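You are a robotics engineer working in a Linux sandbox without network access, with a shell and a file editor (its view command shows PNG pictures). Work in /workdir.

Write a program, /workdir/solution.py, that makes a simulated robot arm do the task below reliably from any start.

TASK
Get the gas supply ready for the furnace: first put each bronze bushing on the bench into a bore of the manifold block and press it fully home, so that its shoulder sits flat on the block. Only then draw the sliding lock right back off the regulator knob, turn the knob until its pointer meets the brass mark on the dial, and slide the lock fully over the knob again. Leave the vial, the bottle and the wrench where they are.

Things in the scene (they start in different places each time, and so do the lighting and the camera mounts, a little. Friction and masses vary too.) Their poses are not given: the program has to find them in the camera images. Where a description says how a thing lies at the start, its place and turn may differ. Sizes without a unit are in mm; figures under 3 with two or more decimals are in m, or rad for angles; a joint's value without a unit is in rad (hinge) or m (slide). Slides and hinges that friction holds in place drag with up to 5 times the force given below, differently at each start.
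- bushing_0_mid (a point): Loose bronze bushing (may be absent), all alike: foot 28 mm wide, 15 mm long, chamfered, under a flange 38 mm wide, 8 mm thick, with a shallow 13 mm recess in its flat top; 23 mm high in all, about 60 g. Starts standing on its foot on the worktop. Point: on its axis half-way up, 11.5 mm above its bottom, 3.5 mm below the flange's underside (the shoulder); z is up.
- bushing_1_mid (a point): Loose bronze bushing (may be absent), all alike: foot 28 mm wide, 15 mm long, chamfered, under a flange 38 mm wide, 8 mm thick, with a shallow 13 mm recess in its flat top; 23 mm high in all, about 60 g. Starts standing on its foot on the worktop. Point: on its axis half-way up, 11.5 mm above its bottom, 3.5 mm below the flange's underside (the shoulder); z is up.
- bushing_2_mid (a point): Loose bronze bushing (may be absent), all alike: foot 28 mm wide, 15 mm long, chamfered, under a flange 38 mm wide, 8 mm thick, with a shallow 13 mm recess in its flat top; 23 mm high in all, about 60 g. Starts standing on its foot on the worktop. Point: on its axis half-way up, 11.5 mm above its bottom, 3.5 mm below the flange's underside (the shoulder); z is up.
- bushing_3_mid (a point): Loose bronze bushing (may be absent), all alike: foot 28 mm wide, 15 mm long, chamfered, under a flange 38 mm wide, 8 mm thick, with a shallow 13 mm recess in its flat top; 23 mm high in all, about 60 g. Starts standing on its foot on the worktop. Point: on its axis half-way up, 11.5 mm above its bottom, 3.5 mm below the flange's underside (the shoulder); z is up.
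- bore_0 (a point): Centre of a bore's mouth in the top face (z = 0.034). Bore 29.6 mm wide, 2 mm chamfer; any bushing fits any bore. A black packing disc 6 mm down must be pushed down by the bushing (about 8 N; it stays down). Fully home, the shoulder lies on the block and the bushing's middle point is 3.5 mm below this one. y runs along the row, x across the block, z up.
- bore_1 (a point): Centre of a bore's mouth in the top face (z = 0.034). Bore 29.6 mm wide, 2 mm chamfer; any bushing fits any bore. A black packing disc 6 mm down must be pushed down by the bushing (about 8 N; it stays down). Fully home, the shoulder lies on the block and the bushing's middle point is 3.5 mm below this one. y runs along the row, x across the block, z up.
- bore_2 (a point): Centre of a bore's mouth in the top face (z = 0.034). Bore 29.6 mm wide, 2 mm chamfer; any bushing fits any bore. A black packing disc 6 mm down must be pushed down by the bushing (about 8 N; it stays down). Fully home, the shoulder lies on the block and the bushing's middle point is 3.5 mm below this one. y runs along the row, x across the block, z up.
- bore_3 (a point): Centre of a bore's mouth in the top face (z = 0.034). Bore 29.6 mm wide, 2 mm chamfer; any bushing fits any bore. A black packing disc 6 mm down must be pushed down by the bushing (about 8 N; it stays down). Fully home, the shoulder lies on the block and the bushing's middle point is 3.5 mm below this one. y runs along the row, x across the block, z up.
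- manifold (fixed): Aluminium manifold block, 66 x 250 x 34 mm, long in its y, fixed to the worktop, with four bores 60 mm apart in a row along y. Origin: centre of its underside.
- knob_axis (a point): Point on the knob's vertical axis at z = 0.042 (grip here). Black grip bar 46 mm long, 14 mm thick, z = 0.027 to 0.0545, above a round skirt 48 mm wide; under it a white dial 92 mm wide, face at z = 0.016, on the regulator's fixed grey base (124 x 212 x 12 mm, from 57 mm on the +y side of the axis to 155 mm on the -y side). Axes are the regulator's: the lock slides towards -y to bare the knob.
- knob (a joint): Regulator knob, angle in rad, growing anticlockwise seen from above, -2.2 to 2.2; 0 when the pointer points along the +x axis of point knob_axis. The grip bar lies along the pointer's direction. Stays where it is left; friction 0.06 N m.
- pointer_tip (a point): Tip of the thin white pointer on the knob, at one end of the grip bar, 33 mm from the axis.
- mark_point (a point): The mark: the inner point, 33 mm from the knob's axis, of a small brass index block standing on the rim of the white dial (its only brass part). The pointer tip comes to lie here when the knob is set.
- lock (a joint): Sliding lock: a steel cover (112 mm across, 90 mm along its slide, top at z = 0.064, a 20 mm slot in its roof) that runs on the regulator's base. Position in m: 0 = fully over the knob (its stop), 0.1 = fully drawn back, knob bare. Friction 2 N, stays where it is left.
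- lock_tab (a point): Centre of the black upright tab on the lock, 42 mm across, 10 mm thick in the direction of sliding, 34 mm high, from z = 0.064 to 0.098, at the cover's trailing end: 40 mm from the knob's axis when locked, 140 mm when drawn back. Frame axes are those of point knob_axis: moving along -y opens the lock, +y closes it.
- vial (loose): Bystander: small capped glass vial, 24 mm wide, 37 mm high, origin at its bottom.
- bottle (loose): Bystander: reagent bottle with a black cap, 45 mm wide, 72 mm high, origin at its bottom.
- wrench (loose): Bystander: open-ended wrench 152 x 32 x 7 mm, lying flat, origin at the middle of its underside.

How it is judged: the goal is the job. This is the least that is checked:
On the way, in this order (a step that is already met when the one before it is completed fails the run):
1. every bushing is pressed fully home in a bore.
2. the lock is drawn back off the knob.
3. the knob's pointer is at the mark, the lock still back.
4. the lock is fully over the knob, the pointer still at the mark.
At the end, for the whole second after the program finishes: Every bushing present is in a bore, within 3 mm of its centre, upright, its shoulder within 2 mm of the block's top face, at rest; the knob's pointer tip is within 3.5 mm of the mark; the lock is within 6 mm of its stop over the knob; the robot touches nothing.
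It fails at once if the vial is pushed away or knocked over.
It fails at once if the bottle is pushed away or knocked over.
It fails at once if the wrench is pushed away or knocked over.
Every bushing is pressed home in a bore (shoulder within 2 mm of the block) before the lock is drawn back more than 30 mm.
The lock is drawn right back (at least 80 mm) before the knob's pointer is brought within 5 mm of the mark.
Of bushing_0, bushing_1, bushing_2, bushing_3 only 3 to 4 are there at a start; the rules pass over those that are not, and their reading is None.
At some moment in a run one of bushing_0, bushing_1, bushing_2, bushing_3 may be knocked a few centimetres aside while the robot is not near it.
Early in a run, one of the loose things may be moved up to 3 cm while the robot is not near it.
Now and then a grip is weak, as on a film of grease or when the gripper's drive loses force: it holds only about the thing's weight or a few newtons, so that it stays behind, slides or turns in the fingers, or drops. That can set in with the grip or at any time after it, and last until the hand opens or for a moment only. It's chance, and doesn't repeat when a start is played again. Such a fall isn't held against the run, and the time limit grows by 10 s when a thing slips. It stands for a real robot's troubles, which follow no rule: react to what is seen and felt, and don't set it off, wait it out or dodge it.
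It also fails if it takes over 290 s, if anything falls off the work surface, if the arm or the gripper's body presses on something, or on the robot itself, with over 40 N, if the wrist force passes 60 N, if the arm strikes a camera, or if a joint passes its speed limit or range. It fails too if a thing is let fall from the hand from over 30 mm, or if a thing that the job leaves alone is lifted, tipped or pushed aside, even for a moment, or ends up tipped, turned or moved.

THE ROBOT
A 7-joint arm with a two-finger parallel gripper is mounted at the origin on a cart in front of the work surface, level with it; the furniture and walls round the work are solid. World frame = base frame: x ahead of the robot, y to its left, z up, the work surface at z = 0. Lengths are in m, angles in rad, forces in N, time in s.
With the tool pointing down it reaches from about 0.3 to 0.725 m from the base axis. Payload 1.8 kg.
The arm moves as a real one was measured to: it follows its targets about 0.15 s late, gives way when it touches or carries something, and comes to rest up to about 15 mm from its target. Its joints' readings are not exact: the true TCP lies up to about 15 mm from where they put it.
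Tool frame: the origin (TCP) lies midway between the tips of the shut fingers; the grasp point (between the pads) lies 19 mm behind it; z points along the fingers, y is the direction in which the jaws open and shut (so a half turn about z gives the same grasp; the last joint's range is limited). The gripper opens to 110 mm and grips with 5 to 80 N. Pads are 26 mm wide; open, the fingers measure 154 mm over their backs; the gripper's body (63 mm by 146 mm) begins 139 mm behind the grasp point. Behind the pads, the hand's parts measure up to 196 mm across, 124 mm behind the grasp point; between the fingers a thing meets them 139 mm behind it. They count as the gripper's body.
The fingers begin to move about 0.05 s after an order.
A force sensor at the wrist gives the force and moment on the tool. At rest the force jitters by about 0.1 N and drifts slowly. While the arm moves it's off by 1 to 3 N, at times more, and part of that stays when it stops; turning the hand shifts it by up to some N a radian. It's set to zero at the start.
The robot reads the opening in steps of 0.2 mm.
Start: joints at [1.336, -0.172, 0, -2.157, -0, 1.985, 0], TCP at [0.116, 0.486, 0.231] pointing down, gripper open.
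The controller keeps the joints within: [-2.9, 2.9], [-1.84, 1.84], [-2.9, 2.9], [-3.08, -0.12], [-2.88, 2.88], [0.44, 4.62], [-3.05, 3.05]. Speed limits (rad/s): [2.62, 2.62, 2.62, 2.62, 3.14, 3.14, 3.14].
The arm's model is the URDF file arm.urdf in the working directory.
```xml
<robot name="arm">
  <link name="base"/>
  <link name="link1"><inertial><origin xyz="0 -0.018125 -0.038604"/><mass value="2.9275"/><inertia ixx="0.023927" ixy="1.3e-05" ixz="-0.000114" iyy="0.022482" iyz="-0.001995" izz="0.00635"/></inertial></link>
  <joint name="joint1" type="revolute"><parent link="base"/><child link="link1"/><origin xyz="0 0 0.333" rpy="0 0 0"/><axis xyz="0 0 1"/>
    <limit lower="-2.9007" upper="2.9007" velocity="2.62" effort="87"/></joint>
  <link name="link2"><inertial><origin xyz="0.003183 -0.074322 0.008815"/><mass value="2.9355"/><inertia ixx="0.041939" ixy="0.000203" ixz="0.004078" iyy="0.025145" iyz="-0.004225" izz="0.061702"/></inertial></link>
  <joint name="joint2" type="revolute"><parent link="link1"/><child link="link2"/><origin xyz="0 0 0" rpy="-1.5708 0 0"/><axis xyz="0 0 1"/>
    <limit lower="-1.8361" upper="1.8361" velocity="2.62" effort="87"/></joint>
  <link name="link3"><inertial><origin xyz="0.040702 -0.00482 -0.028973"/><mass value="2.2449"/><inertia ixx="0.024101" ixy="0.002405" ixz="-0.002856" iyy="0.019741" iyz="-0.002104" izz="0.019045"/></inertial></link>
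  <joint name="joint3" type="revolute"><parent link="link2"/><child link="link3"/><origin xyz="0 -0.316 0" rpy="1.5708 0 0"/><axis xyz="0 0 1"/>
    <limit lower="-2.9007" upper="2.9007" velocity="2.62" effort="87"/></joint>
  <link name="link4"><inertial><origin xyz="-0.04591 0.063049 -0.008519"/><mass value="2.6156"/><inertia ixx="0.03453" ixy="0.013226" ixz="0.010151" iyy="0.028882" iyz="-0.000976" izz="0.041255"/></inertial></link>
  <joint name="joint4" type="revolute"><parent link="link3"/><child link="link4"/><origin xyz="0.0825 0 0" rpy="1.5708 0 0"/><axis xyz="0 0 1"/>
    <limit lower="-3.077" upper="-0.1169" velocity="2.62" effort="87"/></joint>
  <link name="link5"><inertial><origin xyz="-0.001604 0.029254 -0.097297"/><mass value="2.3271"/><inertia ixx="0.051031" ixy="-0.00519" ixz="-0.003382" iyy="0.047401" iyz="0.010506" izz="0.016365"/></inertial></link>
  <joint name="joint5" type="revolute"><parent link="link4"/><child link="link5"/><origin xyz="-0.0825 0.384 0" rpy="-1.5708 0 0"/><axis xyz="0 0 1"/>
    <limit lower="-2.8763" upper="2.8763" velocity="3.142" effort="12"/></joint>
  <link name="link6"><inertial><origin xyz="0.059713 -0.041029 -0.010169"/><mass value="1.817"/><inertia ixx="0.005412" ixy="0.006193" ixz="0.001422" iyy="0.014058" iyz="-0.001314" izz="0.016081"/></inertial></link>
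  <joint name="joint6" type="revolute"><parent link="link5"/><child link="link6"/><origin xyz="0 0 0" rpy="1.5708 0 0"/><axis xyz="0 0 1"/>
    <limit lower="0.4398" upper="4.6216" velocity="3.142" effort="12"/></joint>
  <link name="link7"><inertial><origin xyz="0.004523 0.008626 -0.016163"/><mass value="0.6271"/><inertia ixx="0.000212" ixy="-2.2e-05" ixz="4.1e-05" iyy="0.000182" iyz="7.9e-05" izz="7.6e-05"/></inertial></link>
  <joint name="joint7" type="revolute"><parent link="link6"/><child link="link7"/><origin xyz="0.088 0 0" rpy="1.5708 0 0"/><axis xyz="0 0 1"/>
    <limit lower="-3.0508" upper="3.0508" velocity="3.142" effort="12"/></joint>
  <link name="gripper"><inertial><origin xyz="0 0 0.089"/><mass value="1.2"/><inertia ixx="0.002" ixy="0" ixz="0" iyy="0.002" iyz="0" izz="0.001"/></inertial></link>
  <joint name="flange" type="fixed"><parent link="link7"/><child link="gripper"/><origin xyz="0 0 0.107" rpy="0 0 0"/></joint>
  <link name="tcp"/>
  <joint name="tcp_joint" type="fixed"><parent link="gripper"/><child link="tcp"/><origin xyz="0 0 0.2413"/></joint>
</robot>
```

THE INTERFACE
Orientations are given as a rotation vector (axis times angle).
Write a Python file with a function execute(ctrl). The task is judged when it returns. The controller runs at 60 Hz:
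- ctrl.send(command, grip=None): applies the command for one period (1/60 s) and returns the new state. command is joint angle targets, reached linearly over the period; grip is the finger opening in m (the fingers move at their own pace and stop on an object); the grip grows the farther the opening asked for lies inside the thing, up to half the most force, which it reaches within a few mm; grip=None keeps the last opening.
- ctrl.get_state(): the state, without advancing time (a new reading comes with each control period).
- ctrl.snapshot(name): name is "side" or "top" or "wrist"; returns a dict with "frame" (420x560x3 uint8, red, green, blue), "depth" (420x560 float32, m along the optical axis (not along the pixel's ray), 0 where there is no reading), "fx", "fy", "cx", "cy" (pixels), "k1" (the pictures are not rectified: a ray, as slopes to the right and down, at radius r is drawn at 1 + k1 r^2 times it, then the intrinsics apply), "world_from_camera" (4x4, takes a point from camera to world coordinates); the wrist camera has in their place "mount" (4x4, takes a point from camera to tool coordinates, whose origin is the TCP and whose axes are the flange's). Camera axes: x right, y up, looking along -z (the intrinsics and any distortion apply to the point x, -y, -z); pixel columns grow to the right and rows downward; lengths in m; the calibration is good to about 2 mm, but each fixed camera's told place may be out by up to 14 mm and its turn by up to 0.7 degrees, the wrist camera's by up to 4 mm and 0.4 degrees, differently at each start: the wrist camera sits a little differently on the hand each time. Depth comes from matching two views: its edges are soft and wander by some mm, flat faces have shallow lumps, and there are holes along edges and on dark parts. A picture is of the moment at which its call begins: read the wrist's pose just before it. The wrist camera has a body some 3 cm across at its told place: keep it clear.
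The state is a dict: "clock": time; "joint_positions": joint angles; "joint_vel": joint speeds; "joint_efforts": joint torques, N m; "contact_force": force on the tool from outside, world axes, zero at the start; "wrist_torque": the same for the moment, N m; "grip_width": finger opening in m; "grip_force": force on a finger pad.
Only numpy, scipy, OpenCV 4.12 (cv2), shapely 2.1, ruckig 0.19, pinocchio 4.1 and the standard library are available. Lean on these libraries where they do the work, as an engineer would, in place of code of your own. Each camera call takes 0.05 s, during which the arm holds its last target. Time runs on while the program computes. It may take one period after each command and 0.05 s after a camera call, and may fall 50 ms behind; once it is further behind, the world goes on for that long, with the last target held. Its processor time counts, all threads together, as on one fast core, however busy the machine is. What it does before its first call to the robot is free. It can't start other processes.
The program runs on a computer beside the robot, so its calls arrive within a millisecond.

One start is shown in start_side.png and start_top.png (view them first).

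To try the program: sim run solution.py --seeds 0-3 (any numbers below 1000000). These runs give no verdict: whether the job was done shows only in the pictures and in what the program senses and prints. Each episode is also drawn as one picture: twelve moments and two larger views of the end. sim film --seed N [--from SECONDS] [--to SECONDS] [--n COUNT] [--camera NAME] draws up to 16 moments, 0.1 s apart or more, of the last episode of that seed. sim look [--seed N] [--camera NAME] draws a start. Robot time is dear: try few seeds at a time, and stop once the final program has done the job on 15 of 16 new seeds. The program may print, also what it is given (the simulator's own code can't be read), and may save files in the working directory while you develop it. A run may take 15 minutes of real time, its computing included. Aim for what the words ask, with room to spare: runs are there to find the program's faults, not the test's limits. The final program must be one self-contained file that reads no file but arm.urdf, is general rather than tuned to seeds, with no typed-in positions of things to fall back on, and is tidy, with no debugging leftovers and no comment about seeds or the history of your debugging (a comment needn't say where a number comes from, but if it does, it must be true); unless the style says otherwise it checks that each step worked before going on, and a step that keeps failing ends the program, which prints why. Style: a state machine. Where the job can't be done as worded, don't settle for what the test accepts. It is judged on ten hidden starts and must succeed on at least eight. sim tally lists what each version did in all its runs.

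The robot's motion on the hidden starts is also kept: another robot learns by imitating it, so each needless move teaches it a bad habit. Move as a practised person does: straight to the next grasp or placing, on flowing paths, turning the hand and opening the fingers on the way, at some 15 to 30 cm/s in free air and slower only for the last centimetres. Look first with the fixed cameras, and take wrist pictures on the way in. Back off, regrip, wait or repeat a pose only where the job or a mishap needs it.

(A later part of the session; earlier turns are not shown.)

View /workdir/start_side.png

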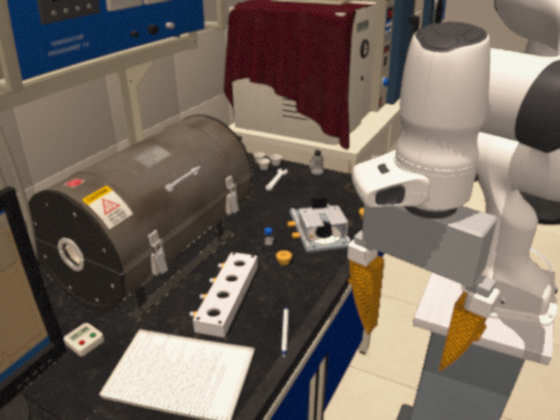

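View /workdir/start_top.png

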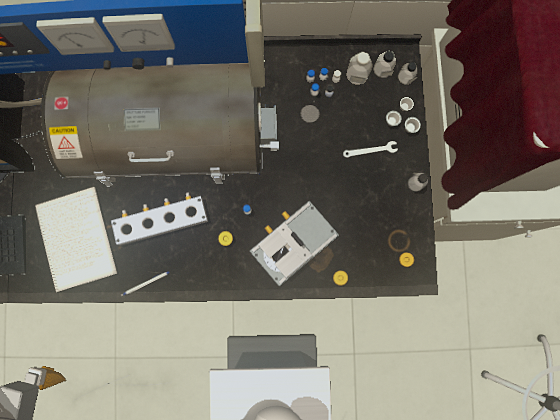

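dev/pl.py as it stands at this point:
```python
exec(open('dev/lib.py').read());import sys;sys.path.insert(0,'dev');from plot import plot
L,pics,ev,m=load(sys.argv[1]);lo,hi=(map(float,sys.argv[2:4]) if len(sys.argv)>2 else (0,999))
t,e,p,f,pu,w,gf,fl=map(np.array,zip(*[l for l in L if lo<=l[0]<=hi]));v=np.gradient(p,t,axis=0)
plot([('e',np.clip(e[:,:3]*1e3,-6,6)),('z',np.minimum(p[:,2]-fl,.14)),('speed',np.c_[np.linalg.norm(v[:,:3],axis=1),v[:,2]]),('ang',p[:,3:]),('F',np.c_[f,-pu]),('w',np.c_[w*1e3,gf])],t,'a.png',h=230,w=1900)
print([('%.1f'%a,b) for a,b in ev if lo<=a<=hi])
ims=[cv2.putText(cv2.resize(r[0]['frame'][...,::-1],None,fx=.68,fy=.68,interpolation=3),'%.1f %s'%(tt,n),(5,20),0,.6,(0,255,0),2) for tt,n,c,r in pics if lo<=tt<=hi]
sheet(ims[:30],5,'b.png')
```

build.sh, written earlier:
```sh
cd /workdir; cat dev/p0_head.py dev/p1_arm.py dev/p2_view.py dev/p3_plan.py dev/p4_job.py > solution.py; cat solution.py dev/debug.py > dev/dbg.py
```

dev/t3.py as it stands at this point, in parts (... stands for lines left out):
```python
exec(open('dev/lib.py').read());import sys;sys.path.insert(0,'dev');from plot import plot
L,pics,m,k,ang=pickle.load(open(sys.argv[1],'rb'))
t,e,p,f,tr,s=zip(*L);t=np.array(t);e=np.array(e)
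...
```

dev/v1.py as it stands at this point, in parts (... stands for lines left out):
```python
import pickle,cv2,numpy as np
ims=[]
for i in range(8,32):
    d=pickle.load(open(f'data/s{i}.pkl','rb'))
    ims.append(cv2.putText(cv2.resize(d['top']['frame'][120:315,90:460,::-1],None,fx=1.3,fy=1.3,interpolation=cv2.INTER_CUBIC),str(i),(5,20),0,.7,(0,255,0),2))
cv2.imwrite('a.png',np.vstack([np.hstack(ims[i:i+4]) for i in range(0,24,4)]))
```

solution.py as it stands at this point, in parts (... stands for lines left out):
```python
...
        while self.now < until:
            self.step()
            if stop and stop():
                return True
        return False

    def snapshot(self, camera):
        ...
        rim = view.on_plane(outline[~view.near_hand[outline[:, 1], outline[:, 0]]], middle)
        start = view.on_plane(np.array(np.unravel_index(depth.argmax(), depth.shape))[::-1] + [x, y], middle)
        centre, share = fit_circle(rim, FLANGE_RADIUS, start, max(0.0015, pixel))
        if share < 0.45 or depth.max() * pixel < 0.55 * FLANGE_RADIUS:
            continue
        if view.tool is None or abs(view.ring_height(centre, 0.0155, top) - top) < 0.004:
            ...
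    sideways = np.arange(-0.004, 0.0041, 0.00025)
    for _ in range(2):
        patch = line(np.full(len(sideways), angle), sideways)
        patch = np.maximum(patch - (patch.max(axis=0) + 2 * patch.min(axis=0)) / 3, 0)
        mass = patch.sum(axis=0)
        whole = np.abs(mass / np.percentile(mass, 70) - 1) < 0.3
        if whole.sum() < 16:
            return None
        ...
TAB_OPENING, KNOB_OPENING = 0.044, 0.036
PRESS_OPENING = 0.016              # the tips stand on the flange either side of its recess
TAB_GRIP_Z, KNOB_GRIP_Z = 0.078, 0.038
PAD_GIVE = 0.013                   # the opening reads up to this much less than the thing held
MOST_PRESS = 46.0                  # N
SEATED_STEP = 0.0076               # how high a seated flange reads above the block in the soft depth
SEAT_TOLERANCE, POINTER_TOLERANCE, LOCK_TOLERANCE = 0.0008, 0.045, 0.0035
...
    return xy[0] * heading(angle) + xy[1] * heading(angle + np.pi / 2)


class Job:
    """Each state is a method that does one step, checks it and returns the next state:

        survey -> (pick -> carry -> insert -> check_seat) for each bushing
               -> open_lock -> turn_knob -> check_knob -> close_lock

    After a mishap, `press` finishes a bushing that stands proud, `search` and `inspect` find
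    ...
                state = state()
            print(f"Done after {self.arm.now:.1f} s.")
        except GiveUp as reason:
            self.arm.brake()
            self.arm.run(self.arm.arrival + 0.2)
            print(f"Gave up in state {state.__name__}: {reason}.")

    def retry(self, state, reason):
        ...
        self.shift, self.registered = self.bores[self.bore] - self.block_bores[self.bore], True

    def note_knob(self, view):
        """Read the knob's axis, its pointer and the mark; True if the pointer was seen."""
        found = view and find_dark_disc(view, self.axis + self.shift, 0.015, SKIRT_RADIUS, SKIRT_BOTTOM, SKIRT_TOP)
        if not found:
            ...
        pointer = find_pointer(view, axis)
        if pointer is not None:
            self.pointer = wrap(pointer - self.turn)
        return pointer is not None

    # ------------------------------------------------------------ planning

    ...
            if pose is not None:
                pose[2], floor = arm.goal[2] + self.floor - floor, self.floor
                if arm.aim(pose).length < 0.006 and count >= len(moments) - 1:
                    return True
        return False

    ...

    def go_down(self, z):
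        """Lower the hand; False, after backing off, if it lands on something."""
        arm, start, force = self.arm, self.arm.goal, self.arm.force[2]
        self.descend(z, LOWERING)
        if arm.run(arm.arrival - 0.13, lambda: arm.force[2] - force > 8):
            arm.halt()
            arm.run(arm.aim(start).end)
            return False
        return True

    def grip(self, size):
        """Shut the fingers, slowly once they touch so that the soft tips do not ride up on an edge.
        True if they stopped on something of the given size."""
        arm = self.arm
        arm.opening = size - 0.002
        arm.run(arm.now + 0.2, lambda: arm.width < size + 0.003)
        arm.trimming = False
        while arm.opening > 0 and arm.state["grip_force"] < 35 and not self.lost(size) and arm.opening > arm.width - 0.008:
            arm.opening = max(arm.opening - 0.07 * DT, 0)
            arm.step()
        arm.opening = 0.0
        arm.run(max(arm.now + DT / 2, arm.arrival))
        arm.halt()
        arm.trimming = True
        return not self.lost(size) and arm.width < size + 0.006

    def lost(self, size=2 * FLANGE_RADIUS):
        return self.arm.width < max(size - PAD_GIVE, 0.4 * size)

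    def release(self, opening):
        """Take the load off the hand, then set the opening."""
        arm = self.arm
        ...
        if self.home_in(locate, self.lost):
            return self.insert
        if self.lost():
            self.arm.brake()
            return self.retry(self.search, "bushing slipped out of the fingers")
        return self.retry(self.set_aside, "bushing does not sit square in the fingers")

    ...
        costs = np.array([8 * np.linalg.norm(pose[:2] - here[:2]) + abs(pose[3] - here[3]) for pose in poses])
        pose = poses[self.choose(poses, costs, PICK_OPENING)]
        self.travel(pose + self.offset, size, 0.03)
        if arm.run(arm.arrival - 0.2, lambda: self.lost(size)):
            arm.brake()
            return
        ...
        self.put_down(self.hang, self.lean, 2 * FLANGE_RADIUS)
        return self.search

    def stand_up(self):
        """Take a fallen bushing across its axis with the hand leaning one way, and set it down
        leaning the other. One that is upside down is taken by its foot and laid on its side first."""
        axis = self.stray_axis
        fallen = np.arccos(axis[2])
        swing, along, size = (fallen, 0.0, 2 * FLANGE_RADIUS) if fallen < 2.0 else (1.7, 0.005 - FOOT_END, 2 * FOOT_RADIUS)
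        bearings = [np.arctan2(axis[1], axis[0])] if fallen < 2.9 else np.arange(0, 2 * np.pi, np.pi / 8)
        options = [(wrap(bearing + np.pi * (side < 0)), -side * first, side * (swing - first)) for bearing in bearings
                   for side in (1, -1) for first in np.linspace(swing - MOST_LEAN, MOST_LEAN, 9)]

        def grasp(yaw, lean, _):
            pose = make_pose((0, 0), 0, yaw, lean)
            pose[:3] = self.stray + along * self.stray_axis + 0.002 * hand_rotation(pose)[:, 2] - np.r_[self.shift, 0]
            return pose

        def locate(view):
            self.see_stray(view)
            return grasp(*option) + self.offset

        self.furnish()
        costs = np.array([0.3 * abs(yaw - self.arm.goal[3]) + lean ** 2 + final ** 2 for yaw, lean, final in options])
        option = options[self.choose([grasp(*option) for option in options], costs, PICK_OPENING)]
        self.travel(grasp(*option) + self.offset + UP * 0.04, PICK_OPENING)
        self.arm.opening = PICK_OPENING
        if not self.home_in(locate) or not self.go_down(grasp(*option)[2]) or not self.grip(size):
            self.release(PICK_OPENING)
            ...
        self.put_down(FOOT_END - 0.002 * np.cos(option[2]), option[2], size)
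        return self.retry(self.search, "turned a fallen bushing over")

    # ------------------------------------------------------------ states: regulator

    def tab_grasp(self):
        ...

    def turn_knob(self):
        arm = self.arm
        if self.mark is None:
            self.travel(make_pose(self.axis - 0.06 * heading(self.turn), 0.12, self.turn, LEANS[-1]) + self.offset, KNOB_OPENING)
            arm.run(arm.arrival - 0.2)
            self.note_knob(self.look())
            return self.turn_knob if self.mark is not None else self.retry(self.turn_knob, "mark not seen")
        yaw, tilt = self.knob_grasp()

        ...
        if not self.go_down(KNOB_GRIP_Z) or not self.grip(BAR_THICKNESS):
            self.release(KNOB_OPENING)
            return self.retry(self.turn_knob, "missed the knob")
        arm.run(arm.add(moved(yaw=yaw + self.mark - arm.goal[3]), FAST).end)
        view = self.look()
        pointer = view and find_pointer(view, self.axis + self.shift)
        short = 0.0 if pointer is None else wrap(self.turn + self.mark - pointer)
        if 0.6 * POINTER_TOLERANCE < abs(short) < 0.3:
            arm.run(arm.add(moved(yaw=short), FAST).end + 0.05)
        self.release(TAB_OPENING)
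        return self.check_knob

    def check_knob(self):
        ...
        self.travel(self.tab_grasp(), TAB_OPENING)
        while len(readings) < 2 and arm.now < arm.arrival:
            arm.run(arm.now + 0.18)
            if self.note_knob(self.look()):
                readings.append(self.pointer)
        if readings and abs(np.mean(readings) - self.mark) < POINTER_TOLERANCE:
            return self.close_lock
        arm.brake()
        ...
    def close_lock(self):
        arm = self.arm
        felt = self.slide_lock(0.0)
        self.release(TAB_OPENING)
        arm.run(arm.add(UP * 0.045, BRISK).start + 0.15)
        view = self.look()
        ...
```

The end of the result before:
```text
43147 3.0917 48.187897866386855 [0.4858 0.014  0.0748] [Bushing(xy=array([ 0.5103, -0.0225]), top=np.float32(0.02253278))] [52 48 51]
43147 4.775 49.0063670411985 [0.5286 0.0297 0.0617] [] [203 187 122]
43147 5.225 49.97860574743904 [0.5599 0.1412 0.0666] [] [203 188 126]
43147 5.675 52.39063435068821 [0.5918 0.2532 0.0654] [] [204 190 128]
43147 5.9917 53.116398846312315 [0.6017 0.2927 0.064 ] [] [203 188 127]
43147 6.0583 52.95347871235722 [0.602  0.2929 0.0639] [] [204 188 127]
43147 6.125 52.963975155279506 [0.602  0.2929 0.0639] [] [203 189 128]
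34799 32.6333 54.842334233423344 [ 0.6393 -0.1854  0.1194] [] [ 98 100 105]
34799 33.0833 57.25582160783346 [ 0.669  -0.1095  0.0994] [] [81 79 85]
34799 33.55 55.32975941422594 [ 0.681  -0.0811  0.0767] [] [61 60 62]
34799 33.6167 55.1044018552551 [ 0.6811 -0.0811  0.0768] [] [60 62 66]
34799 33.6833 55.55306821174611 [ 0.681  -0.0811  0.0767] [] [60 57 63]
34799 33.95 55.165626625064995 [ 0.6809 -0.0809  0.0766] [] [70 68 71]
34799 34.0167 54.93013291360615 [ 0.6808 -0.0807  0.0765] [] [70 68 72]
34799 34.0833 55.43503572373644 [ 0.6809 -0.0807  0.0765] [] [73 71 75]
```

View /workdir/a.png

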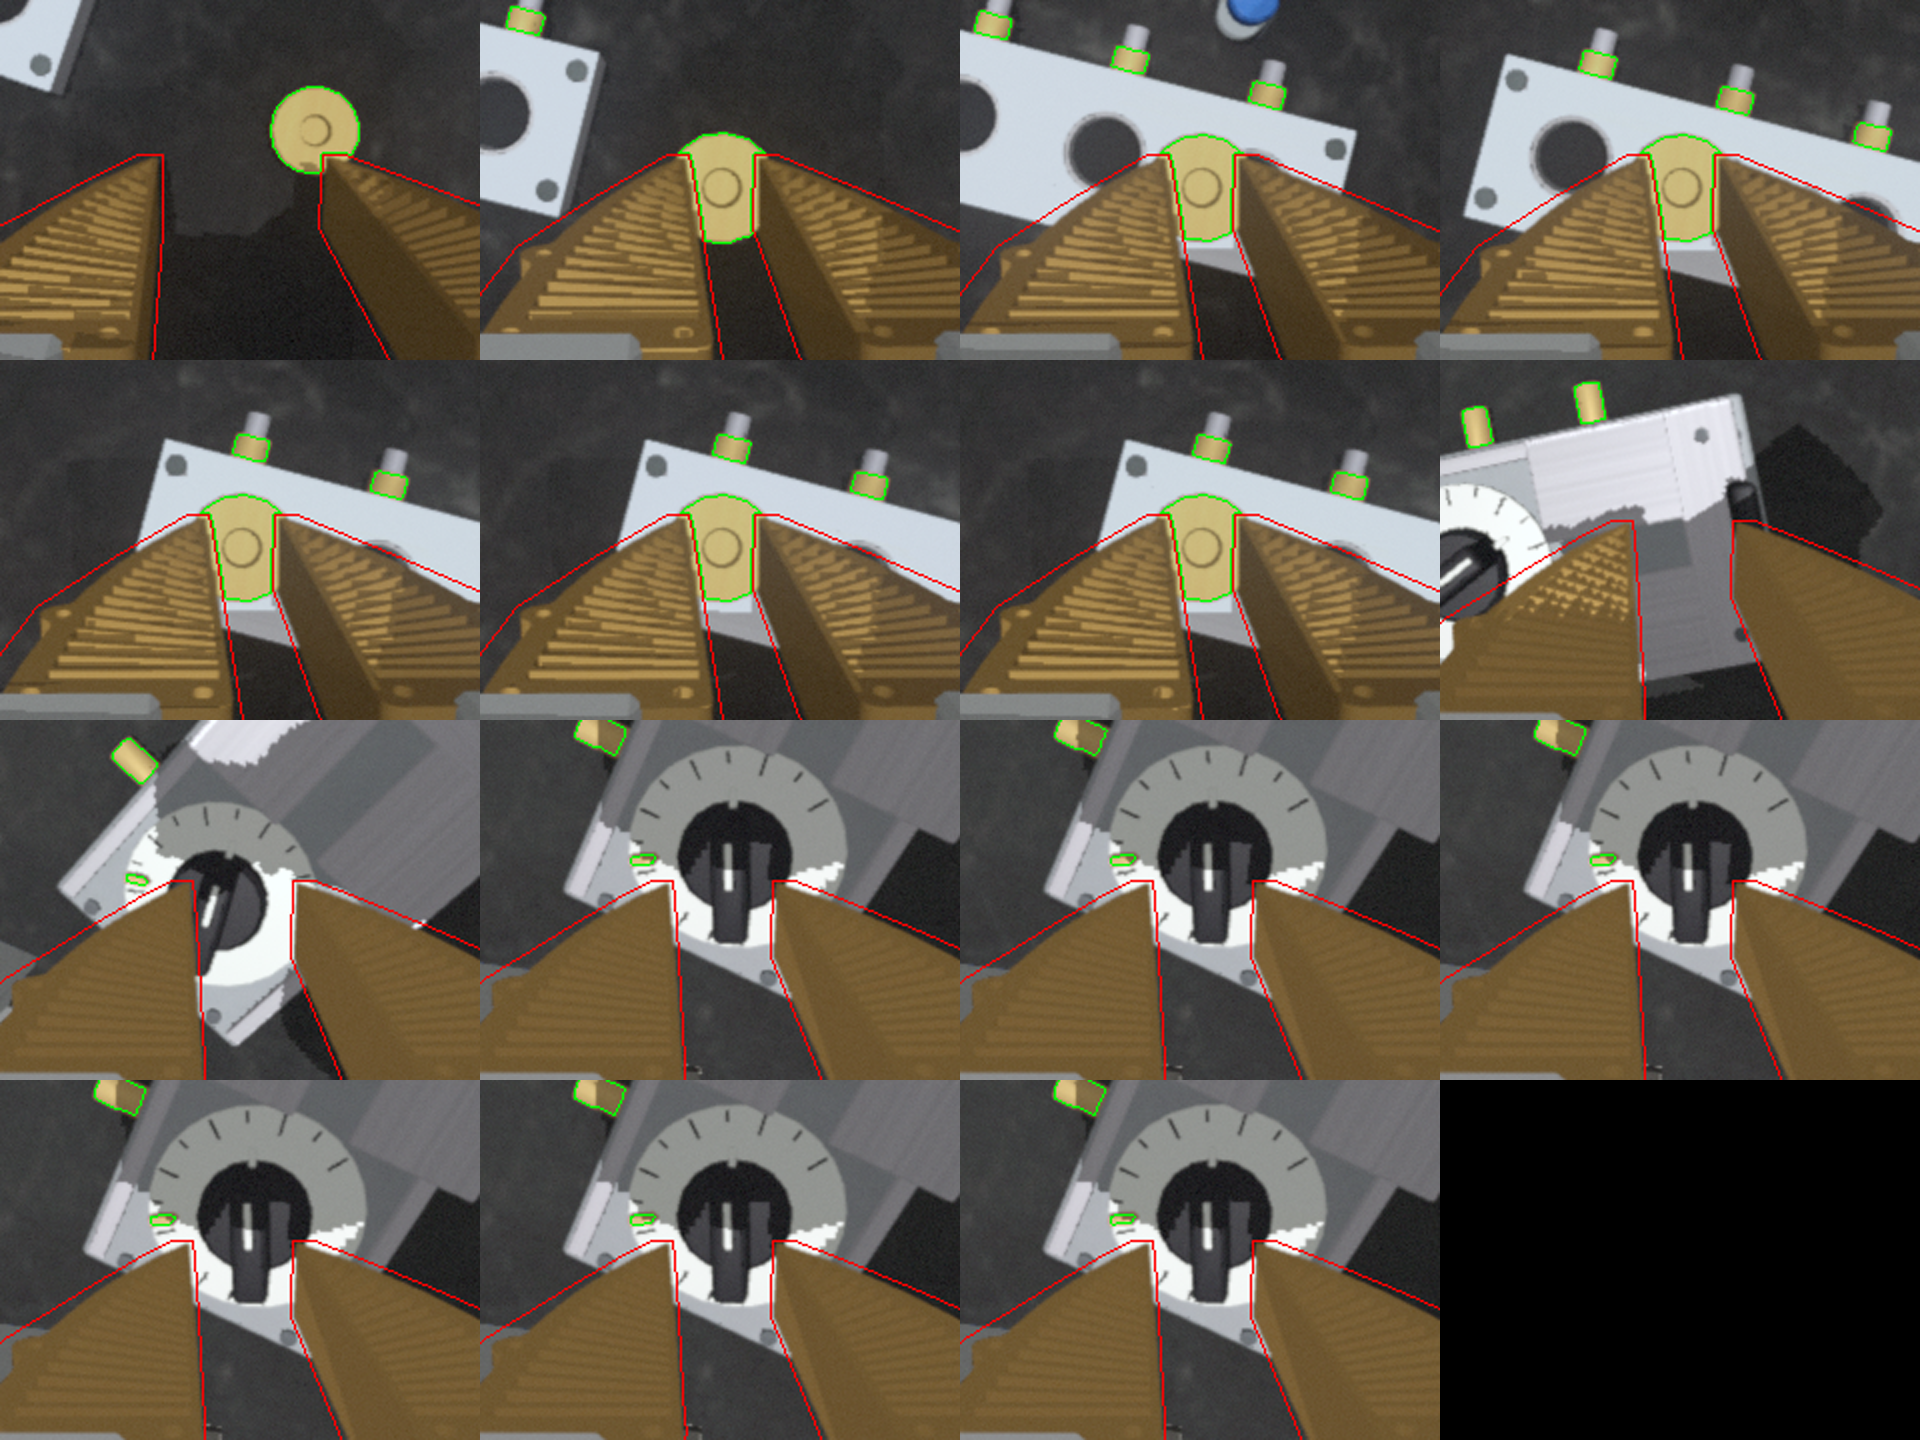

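```bash
cd /workdir; python3 - <<'E'
exec(open('dev/ed.py').read())
between('p4_job','    def grip(self','    def release','''    def grip(self, size):
        """Squeeze a thing of the given size, slowly once the fingers touch so that their soft tips
        do not ride up on an edge. True if they stopped on it."""
        arm = self.arm
        arm.opening = size - 0.002
        arm.run(arm.now + 0.2, lambda: arm.width < size + 0.003)
        arm.trimming = False
        for arm.opening in np.linspace(size - 0.002, size - SQUEEZE, 5):
            arm.step()
        arm.run(max(arm.now + 0.07, arm.arrival))
        arm.halt()
        arm.trimming = True
        return not self.lost() and arm.width < size + 0.006

    def lost(self):
        """Have the fingers reached the opening asked for, with nothing between them?"""
        return self.arm.width < self.arm.opening + 0.0015 and self.arm.state["grip_force"] < 2

''')
edit('p4_job',"PAD_GIVE = 0.013                   # the opening reads up to this much less than the thing held","SQUEEZE = 0.007                    # the opening asked for lies this far inside the thing held",'lambda: self.lost(size)','self.lost',
'True if the pointer was seen','True if the knob was seen','        return pointer is not None\n','        return True\n','if self.mark is None:\n            self.travel','if self.mark is None or self.pointer is None:\n            self.travel',
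'''            return self.turn_knob if self.mark is not None else self.retry(self.turn_knob, "mark not seen")''','''            if self.mark is None or self.pointer is None:
                return self.retry(self.turn_knob, "mark or pointer not seen")''',
'''            if self.note_knob(self.look()):
                readings.append(self.pointer)
''','''            self.pointer = None
            self.note_knob(self.look())
            if self.pointer is not None:
                readings.append(self.pointer)
''','''        arm.brake()
        return self.retry(self.turn_knob, "pointer is''','''        arm.brake()
        self.pointer = readings[-1] if readings else None
        return self.retry(self.turn_knob, "pointer is''')
edit('p2_view','''        patch = np.maximum(patch - (patch.max(axis=0) + 2 * patch.min(axis=0)) / 3, 0)
''','''        patch = np.maximum(patch / (patch.max(axis=0) + 1) - 0.55, 0)
''','mass = patch.sum(axis=0)','mass = patch.sum(axis=0) + 1e-9','np.abs(mass / np.percentile(mass, 70) - 1) < 0.3','np.abs(mass / np.median(mass) - 1) < 0.3','if share < 0.45 or depth.max() * pixel < 0.55 * FLANGE_RADIUS','if share < 0.35 or depth.max() * pixel < (0.65 if view.tool is None else 0.45) * FLANGE_RADIUS')
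E
cat > dev/t10.py <<'E'
exec(open('dev/lib.py').read())
for key in('34799','78672','98019','72710'):
    L,pics,ev,m=load(key);ax=find_regulator(mkview(pics[1],m))[0];o=[]
    for p in pics:
        if p[1] in('turn_knob','check_knob','close_lock'):
            v=mkview(p,m);r=find_dark_disc(v,ax,.025,.024,.018,.026)
            if r:ax2=r[0]
            f=lambda x:'-' if x is None else '%.3f'%x
            o.append('%s:%s/%s'%(p[1][:2],f(find_pointer(v,ax2)),f(find_mark(v,ax2)))+('' if r else '!'))
    print(key,*o)
L,pics,ev,m=load('43147');print([find_bushings(mkview(p,m))[:1] for p in pics if p[1]=='carry'][:5])
for i in range(32):
    d=pickle.load(open(f'data/s{i}.pkl','rb'));print(len(find_bushings(View(d['top'],d['top']['world_from_camera']).level())),end='')
E
python3 dev/t10.py
cat > dev/drop.py <<'E'

DROPS={};WHEN=[1.3,0.7,1.0,1.6]
def TICK(j,ev):
    a=j.arm;e=[x for x in ev if 'LAG' not in x[1]]
    if not e or e[-1][1]!='carry':return
    k=len(j.seated)
    if k not in DROPS and a.now-e[-1][0]>WHEN[k]:
        DROPS[k]=a.now;print('  INJECT drop %.1f'%a.now,a.pose()[:3],a.velocity)
        for _ in range(6):
            o=a.opening;a.opening=.044;Arm.step(a);a.opening=o
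E
sh dev/build.sh; cat dev/dbg.py dev/drop.py > dev/dbg_drop.py; sim run dev/dbg_drop.py --seeds 4,12
```

```text
seed 4: ran (48.18 s, 0.77 s of it while the program computed)
  peaks (forces smoothed over 0.04 s; joint_speed as a share of its limit): {'wrist_N': 15.27, 'joint_speed': 0.64}
  printed:
      INJECT drop 5.3 [0.5793 0.1942 0.078 ] [0.0691 0.2494 0.0016]
    5.6 s: bushing slipped out of the fingers.
      7.6 stray [0.6024 0.2927 0.0466] [-0.2911  0.9535 -0.0785] stand_up
    11.9 s: missed the fallen bushing.
      14.7 stray [0.6031 0.2937 0.0467] [-0.2514  0.9657 -0.0656] stand_up
    18.7 s: missed the fallen bushing.
      21.4 stray [0.6026 0.2937 0.0467] [-0.2297  0.9719 -0.0518] stand_up
    25.5 s: missed the fallen bushing.
      28.1 stray [0.6028 0.2936 0.0469] [-0.2257  0.9727 -0.0546] stand_up
    32.2 s: missed the fallen bushing.
      35.2 stray [0.6028 0.2937 0.0467] [-0.2145  0.974  -0.0725] stand_up
    39.3 s: missed the fallen bushing.
      42.1 stray [0.6029 0.2934 0.0469] [-0.2161  0.9742 -0.0655] stand_up
    Gave up in state stand_up: missed the fallen bushing, 6 times.
      log 43147 trim 0.0 [(0.3583, 'LAG 0.23'), (5.425, 'LAG 0.12'), (7.5167, 'LAG 0.12'), (14.5917, 'LAG 0.11'), (21.325, 'LAG 0.12'), (28.0667, 'LAG 0.11'), (35.075, 'LAG 0.09'), (42.0333, 'LAG 0.11')]
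seed 12: ran (70.79 s, 0.78 s of it while the program computed)
  peaks (forces smoothed over 0.04 s; joint_speed as a share of its limit): {'wrist_N': 18.37, 'joint_speed': 0.73}
  printed:
      INJECT drop 5.4 [0.5152 0.1819 0.0731] [ 0.0561  0.2596 -0.0004]
    5.6 s: bushing slipped out of the fingers.
      7.9 stray [0.5233 0.2186 0.0532] [-0.0016 -0.0062  1.    ] pick
      11.8 seat bore 3 proud 0.2 hang 16.2 lean 0.0 w 33.7 maxF 23 lat 4
      INJECT drop 15.9 [ 0.4524 -0.0638  0.0472] [0.067  0.2537 0.0525]
    16.2 s: bushing slipped out of the fingers.
      18.3 stray [0.4679 0.0114 0.0185] [0.1503 0.9293 0.3373] stand_up
    24.3 s: turned a fallen bushing over.
      27.6 stray [0.4636 0.0417 0.0188] [-0.0167  0.0107  0.9998] pick
      32.2 seat bore 2 proud -0.1 hang 16.2 lean 0.0 w 33.7 maxF 22 lat 5
      INJECT drop 36.4 [ 0.499  -0.0529  0.0645] [0.0232 0.2601 0.0509]
    36.7 s: bushing slipped out of the fingers.
      38.7 stray [ 0.5022 -0.0132  0.0189] [-0.0132  0.0108  0.9999] pick
      43.2 seat bore 1 proud -0.2 hang 16.1 lean 0.0 w 33.7 maxF 21 lat 6
      INJECT drop 47.9 [0.5269 0.0363 0.0847] [-0.0362  0.2421 -0.0042]
    48.2 s: bushing slipped out of the fingers.
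      50.4 stray [0.5193 0.0736 0.0188] [-0.0045  0.0085  1.    ] pick
      55.6 seat bore 0 proud -0.0 hang 16.3 lean 0.0 w 33.5 maxF 20 lat 4
      60.1 open_lock 100.0
      knob from -1.33 to 0.54 0.0 [0. 0.]
      65.2 knob pointer 0.522 mark 0.542
      69.4 close_lock -0.7
    Done after 69.4 s.
      log 55989 trim 0.0 [(0.3583, 'LAG 0.23'), (5.475, 'LAG 0.12'), (7.775, 'LAG 0.12'), (16.0083, 'LAG 0.12'), (18.2417, 'LAG 0.12'), (27.5667, 'LAG 0.12'), (36.5167, 'LAG 0.12'), (38.6, 'LAG 0.12'), (48.0167, 'LAG 0.12'), (50.3, 'LAG 0.12')]
seed 4 drawn, picture: /workdir/pics/film_57_4.png
seed 12 drawn, picture: /workdir/pics/film_57_12.png
2 run
Traceback (most recent call last):
  File "/workdir/dev/t10.py", line 9, in <module>
    o.append('%s:%s/%s'%(p[1][:2],f(find_pointer(v,ax2)),f(find_mark(v,ax2)))+('' if r else '!'))
                                                   ^^^
NameError: name 'ax2' is not defined. Did you mean: 'ax'?
```

```bash
cd /workdir; sed -i 's/;o=\[\]$/;o=[];ax2=ax/' dev/t10.py; python3 dev/t10.py; python3 dev/pl.py 43147 5 15
```

View /workdir/b.png

View /workdir/a.png

```text
34799 tu:-/-0.014! tu:-1.497/0.143 tu:-1.485/0.136 tu:-1.484/0.133 tu:-1.483/0.132 tu:-1.474/0.133 tu:-1.472/0.133 tu:-1.473/0.131 tu:-1.470/0.132 tu:-1.471/0.131 tu:-1.471/0.133 tu:-1.466/0.134 tu:-1.466/0.133 tu:-1.467/0.134 tu:-1.466/0.135 tu:-1.466/0.136 tu:-1.466/0.136 tu:-1.474/0.136 tu:-1.484/0.135 tu:0.166/0.148! ch:0.118/0.149! ch:0.103/0.138 ch:0.116/0.148 cl:0.118/0.145 cl:-/-!
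78672 tu:-/0.535! tu:-/- tu:-1.306/- tu:0.820/0.839! ch:0.868/0.845 ch:0.863/0.844 cl:0.867/0.843 cl:0.873/0.851 cl:-/-!
98019 tu:-/0.240! tu:-0.897/- tu:0.808/0.827! ch:0.790/0.811 ch:0.786/0.810 cl:0.786/0.799 cl:0.782/0.812 cl:-/-!
72710 tu:-1.389/0.642 tu:-/-! tu:-1.392/- tu:0.653/0.658! ch:0.621/0.642 ch:0.627/0.639 cl:0.627/0.642 cl:0.634/0.646 cl:-/-!
[[Bushing(xy=array([0.5259, 0.0296]), top=np.float32(0.06702078))], [Bushing(xy=array([0.5612, 0.1398]), top=np.float32(0.07211526))]]
43444343334344433344334334433343[('5.4', 'LAG 0.12'), ('5.6', 'search'), ('6.6', 'inspect'), ('7.5', 'LAG 0.12'), ('7.6', 'stand_up'), ('11.9', 'search'), ('12.4', 'inspect'), ('14.6', 'LAG 0.11'), ('14.7', 'stand_up')]
```

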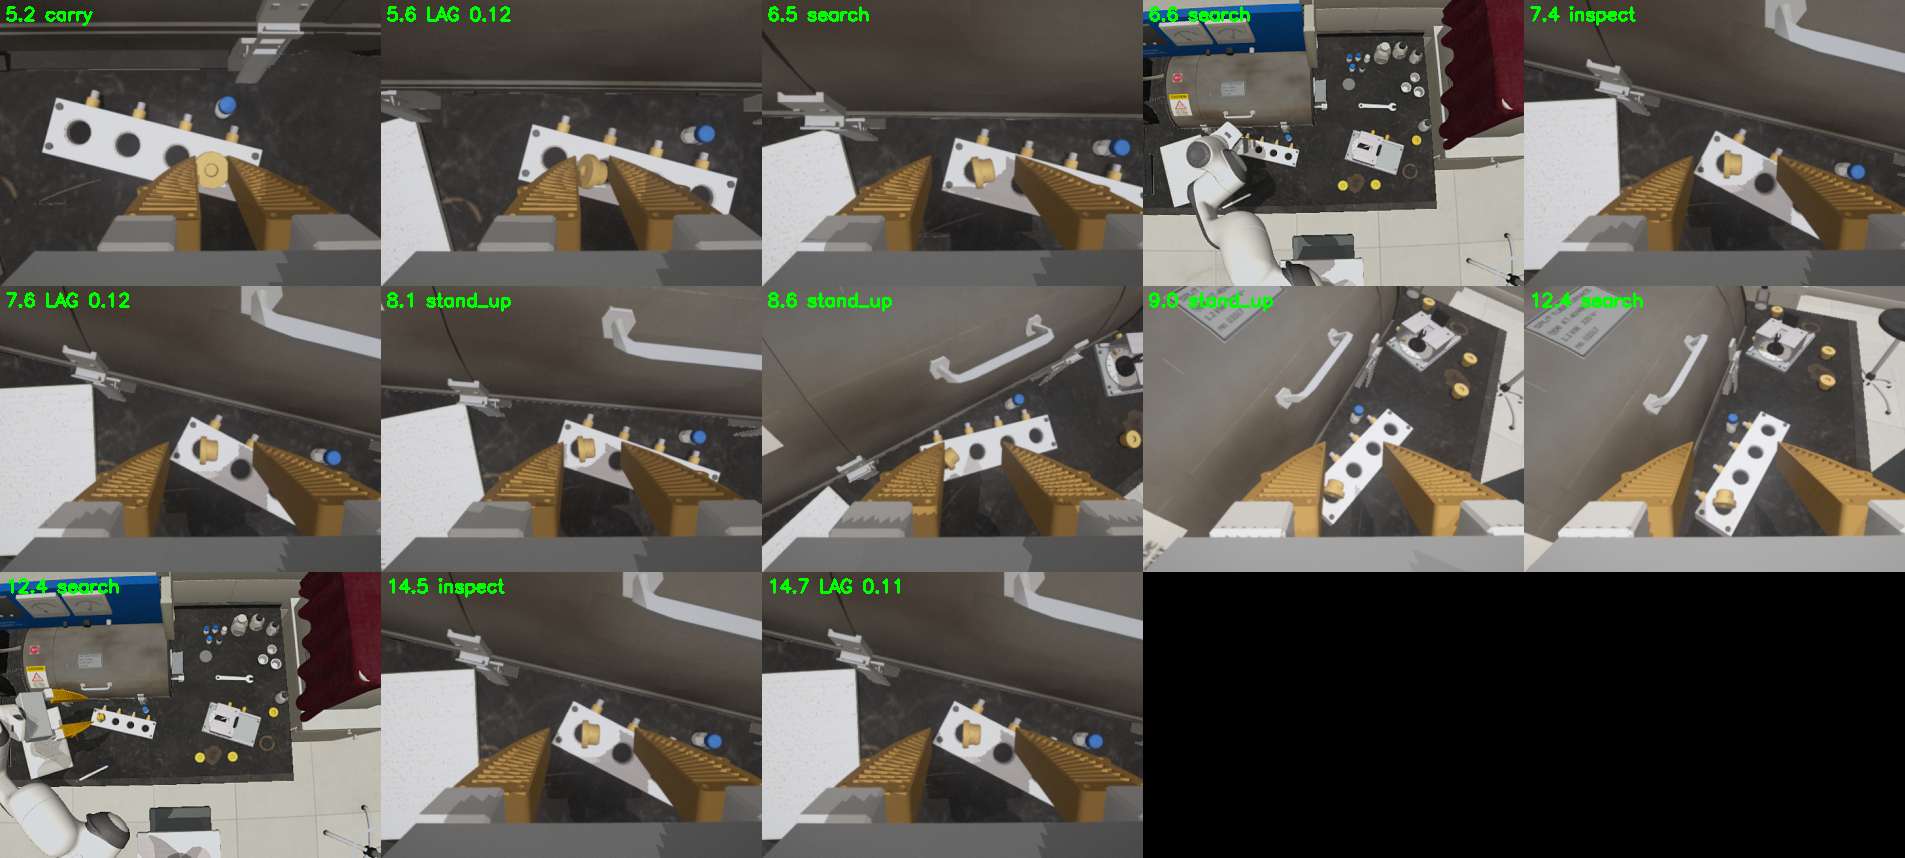

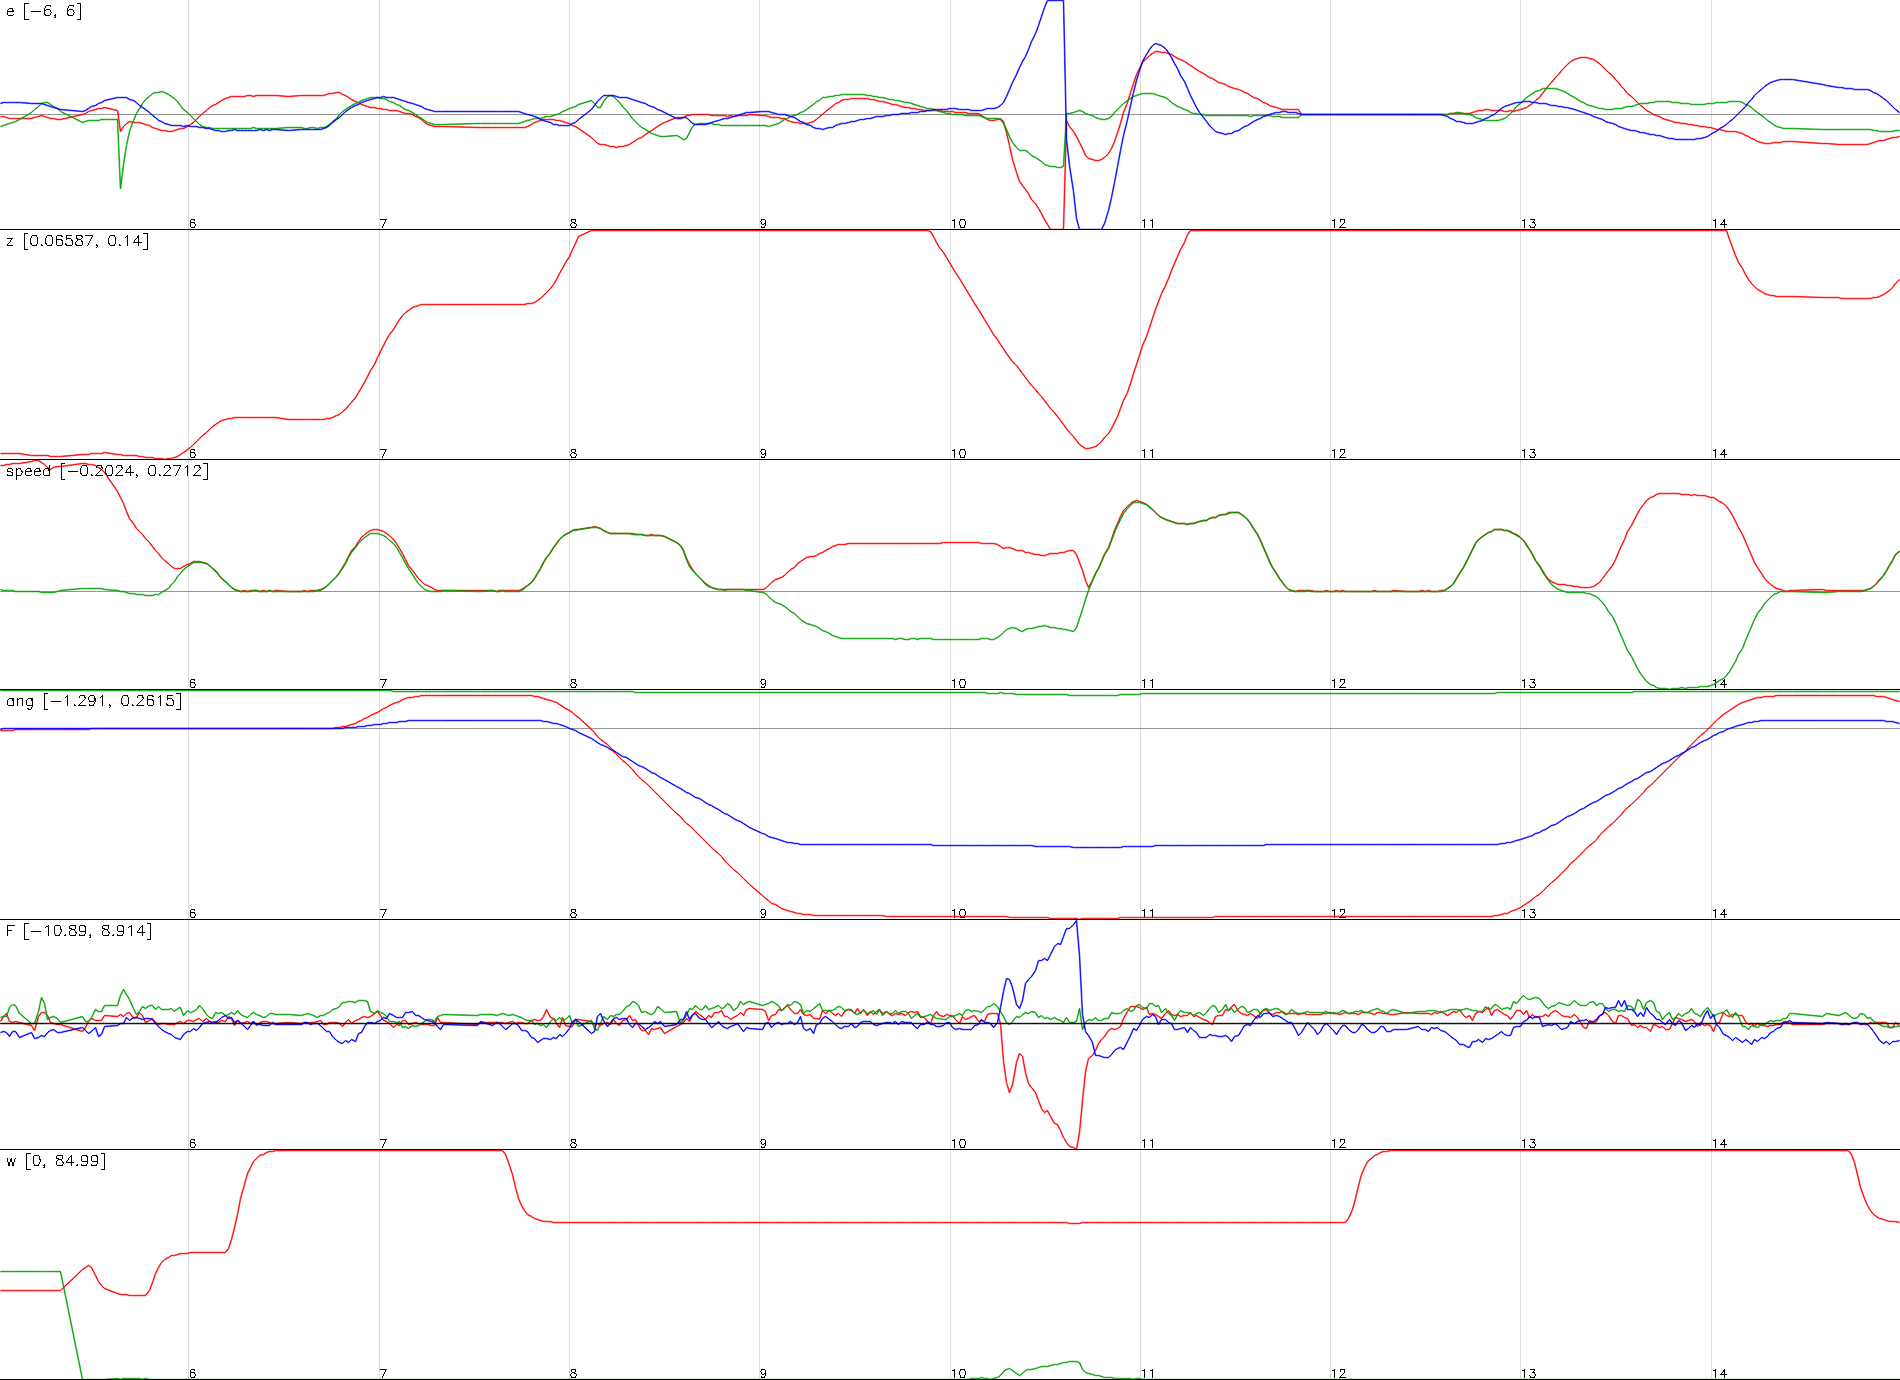

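```bash
cd /workdir; python3 - <<'E'
exec(open('dev/ed.py').read())
between('p4_job','    def stand_up','    # ------------------------------------------------------------ states: regulator','''    def stand_up(self):
        """Turn a fallen bushing towards upright, or first fetch it out to where there is room for that."""
        def grasp(way):
            pose = make_pose((0, 0), 0, way.yaw, way.lean)
            pose[:3] = self.stray + way.along * self.stray_axis + 0.002 * hand_rotation(pose)[:, 2]
            return pose + moved(z=self.floor)

        def locate(view):
            self.see_stray(view)
            return grasp(way)

        self.furnish()
        ways = ways_to_stand_up(self.stray_axis)
        costs = np.array([way.cost + 0.3 * abs(way.yaw - self.arm.goal[3]) for way in ways])
        way = ways[self.choose([grasp(way) - self.offset for way in ways], costs, PICK_OPENING)]
        self.travel(grasp(way) + UP * 0.04, PICK_OPENING)
        self.arm.opening = PICK_OPENING
        if not self.home_in(locate) or not self.go_down(grasp(way)[2] - self.floor) or not self.grip(way.size):
            self.release(PICK_OPENING)
            return self.retry(self.search, "missed the fallen bushing")
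        self.put_down(FOOT_END - 0.002 * np.cos(way.final_lean), way.final_lean, way.size)
        return self.retry(self.search, "moved a fallen bushing")

''')
between('p4_job','        arm.run(arm.add(moved(yaw=yaw + self.mark','        self.release(TAB_OPENING)\n        return self.check_knob','''        twist = yaw + self.mark - arm.goal[3]
        arm.run(arm.add(moved(yaw=twist + np.copysign(TWIST_PLAY, twist)), FAST).end + 0.03)
''')
edit('p4_job','class Job:','''Way = namedtuple("Way", "yaw lean final_lean along size cost")


def ways_to_stand_up(axis):
    """Grasps of a fallen bushing, `along` its axis from the flange's centre. Taken across the axis
    with the hand leaning one way and set down leaning the other, it comes upright; one that is
    upside down is taken by its foot and laid on its side. The costlier ways only move it."""
    fallen, bearing = np.arccos(axis[2]), np.arctan2(axis[1], axis[0])
    swing, along, size = min(fallen, 2 * MOST_LEAN), 0.0, 2 * FLANGE_RADIUS
    if fallen > 2.0:
        swing, along, size = 1.7, 0.005 - FOOT_END, 2 * FOOT_RADIUS
    ways = []
    for yaw in bearing + np.arange(0, 2 * np.pi, np.pi / 8 if fallen > 2.9 else np.pi):
        for side in (1, -1) if fallen > 2.9 else (np.sign(np.cos(yaw - bearing)),):
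            ways += [Way(wrap(yaw), -side * first, side * (swing - first), along, size, first ** 2 + (swing - first) ** 2)
                     for first in np.linspace(swing - MOST_LEAN, MOST_LEAN, 9)]
        ways += [Way(wrap(yaw), lean, lean, along, size, 3.5) for lean in LEANS]
        if 1.0 < fallen < 2.0:
            ways += [Way(wrap(yaw + np.pi / 2), lean, lean, -FOOT_LENGTH / 2, BUSHING_HEIGHT, 3.7) for lean in LEANS]
    return ways


class Job:''','MOST_PRESS =','TWIST_PLAY = 0.015                 # rad by which the knob trails the soft fingers\nMOST_PRESS =',
'arm, start, force = self.arm, self.arm.goal, self.arm.force[2]','arm, start, force = self.arm, self.arm.goal, self.arm.force','lambda: arm.force[2] - force > 8','lambda: np.linalg.norm(arm.force - force) > 9',
'return not self.lost() and arm.width < size + 0.006','return not self.lost() and arm.width < size + 0.008')
E
cat > dev/flip.py <<'E'

S={'n':0}
def HOOK(j):
    pick=j.pick;su=j.stand_up
    def first():
        if S['n']==0:
            S['n']=1;j.choose_bore();b=j.loose.pop(int(np.argmax([b.xy[1] for b in j.loose])));j.arm.opening=.085;j.stray=np.r_[b.xy,.019]
            j.travel(make_pose(b.xy,.08,0),.085);j.arm.run(j.arm.arrival);v=j.look();j.note_bores(v);j.stray_axis=None;j.see_stray(v)
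            j.stray_axis=np.array([0,np.sin(1.5),np.cos(1.5)]);print('  SETUP lay on side');return su
        return pick()
    def second():
        if S['n']==1:
            S['n']=2;h=-j.stray_axis[:2]/np.linalg.norm(j.stray_axis[:2]);j.stray_axis=np.r_[h*np.sin(1.8),np.cos(1.8)];print('  SETUP turn upside down')
        return su()
    first.__name__='pick';second.__name__='stand_up';j.pick=first;j.stand_up=second
def TICK(j,ev):
    e=[x for x in ev if 'LAG' not in x[1]]
    if e and e[-1][1]=='insert' and len(j.seated)==1 and 'w' not in S and j.arm.force[2]>4:
        S['w']=1;print('  INJECT weak');j.arm.opening=.0362;lost=j.lost;j.lost=lambda:lost() and j.arm.opening!=.0362
E
sh dev/build.sh; cat dev/dbg.py dev/drop.py > dev/dbg_drop.py; cat dev/dbg.py dev/flip.py > dev/dbg_flip.py; sim run dev/dbg_drop.py --seeds 4-4;  sim run dev/dbg_flip.py --seeds 15-15
```

```text
seed 4: ran (99.57 s, 1.28 s of it while the program computed)
  peaks (forces smoothed over 0.04 s; joint_speed as a share of its limit): {'wrist_N': 18.06, 'joint_speed': 0.86}
  printed:
      INJECT drop 5.3 [0.5793 0.1942 0.078 ] [0.0691 0.2494 0.0016]
    5.6 s: bushing slipped out of the fingers.
      7.6 stray [0.6025 0.2933 0.0466] [-0.2633  0.9621 -0.0715] stand_up
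    11.5 s: moved a fallen bushing.
      13.5 stray [0.493  0.323  0.0182] [-0.1955  0.9224  0.3332] stand_up
    19.4 s: moved a fallen bushing.
      22.6 stray [0.4911 0.3672 0.0187] [-0.0125 -0.0044  0.9999] pick
      26.6 seat bore 3 proud -0.3 hang 18.1 lean 0.26 w 32.7 maxF 19 lat 4
      INJECT drop 31.1 [ 0.472  -0.0292  0.0658] [0.1067 0.2379 0.0796]
    31.4 s: bushing slipped out of the fingers.
      33.5 stray [0.4995 0.0368 0.0188] [-0.0008  0.0057  1.    ] pick
      38.0 seat bore 2 proud -0.2 hang 17.9 lean 0.26 w 32.7 maxF 19 lat 5
      INJECT drop 42.6 [ 0.487 -0.083  0.067] [0.0806 0.2445 0.0509]
    42.9 s: bushing slipped out of the fingers.
      45.1 stray [ 0.4721 -0.0195  0.0182] [-0.9325  0.0343  0.3597] stand_up
      grip True 0.032661 34.91740370169282
    50.2 s: moved a fallen bushing.
      53.6 stray [ 0.4542 -0.0786  0.0187] [-0.0153 -0.0158  0.9998] pick
      58.2 seat bore 1 proud -0.2 hang 17.7 lean 0.18 w 32.5 maxF 20 lat 4
      INJECT drop 63.3 [ 0.5813 -0.1229  0.1318] [-0.0222  0.2523 -0.0468]
    63.6 s: bushing slipped out of the fingers.
      65.3 stray [0.5407 0.033  0.004 ] [ 0.0137 -0.0385 -0.9992] stand_up
      grip True 0.022572000000000002 28.52176445274381
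    68.0 s: moved a fallen bushing.
      70.9 stray [0.5453 0.0369 0.0038] [ 0.0134  0.0033 -0.9999] stand_up
      grip True 0.022401 10.323433219382423
    77.6 s: moved a fallen bushing.
      80.9 stray [0.5312 0.015  0.0187] [-0.0007  0.0053  1.    ] pick
      grip True 0.032490000000000005 13.503692708909512
      84.9 seat bore 0 proud -0.2 hang 17.2 lean 0.09 w 31.5 maxF 19 lat 4
      89.2 open_lock 100.0
      knob from -1.10 to 0.49 0.0 [0. 0.]
      94.3 knob pointer 0.472 mark 0.482
      98.2 close_lock -1.6
    Done after 98.2 s.
      log 43147 trim 0.0 [(0.3583, 'LAG 0.23'), (5.425, 'LAG 0.12'), (7.5083, 'LAG 0.12'), (13.375, 'LAG 0.13'), (22.5, 'LAG 0.14'), (31.25, 'LAG 0.12'), (33.4417, 'LAG 0.16'), (42.725, 'LAG 0.12'), (45.05, 'LAG 0.11'), (53.5583, 'LAG 0.14'), (63.4083, 'LAG 0.12'), (65.2, 'LAG 0.11'), (70.825, 'LAG 0.11'), (80.775, 'LAG 0.12')]
seed 4 drawn, picture: /workdir/pics/film_58_4.png
1 run
seed 15: ran (51.27 s, 0.45 s of it while the program computed)
  peaks (forces smoothed over 0.04 s; joint_speed as a share of its limit): {'wrist_N': 18.36, 'joint_speed': 0.75}
  printed:
      SETUP lay on side
    9.7 s: moved a fallen bushing.
      13.0 stray [0.4907 0.0344 0.0186] [-0.0171  0.0168  0.9997] pick
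    16.8 s: bushing caught on the bore's rim.
      18.8 seat bore 2 proud 0.1 hang 16.6 lean 0.0 w 33.5 maxF 19 lat 3
      INJECT weak
    25.6 s: bushing is not fully home.
      25.6 seat bore 1 proud 7.5 hang 16.3 lean 0.0 w 33.5 maxF 17 lat 3
      28.0 seat bore 1 proud -0.3 hang 16.3 lean 0.0 w 16.1 maxF 19 lat 3
      35.4 seat bore 0 proud -0.1 hang 16.0 lean 0.0 w 33.5 maxF 20 lat 3
      40.2 open_lock 100.0
      knob from -1.02 to 0.90 0.0 [0. 0.]
      45.7 knob pointer 0.898 mark 0.896
      50.0 close_lock -0.6
    Done after 50.0 s.
      log 48384 trim 0.0 [(0.3583, 'LAG 0.23'), (3.4917, 'LAG 0.17'), (12.9167, 'LAG 0.11')]
seed 15 drawn, picture: /workdir/pics/film_59_15.png
1 run
```

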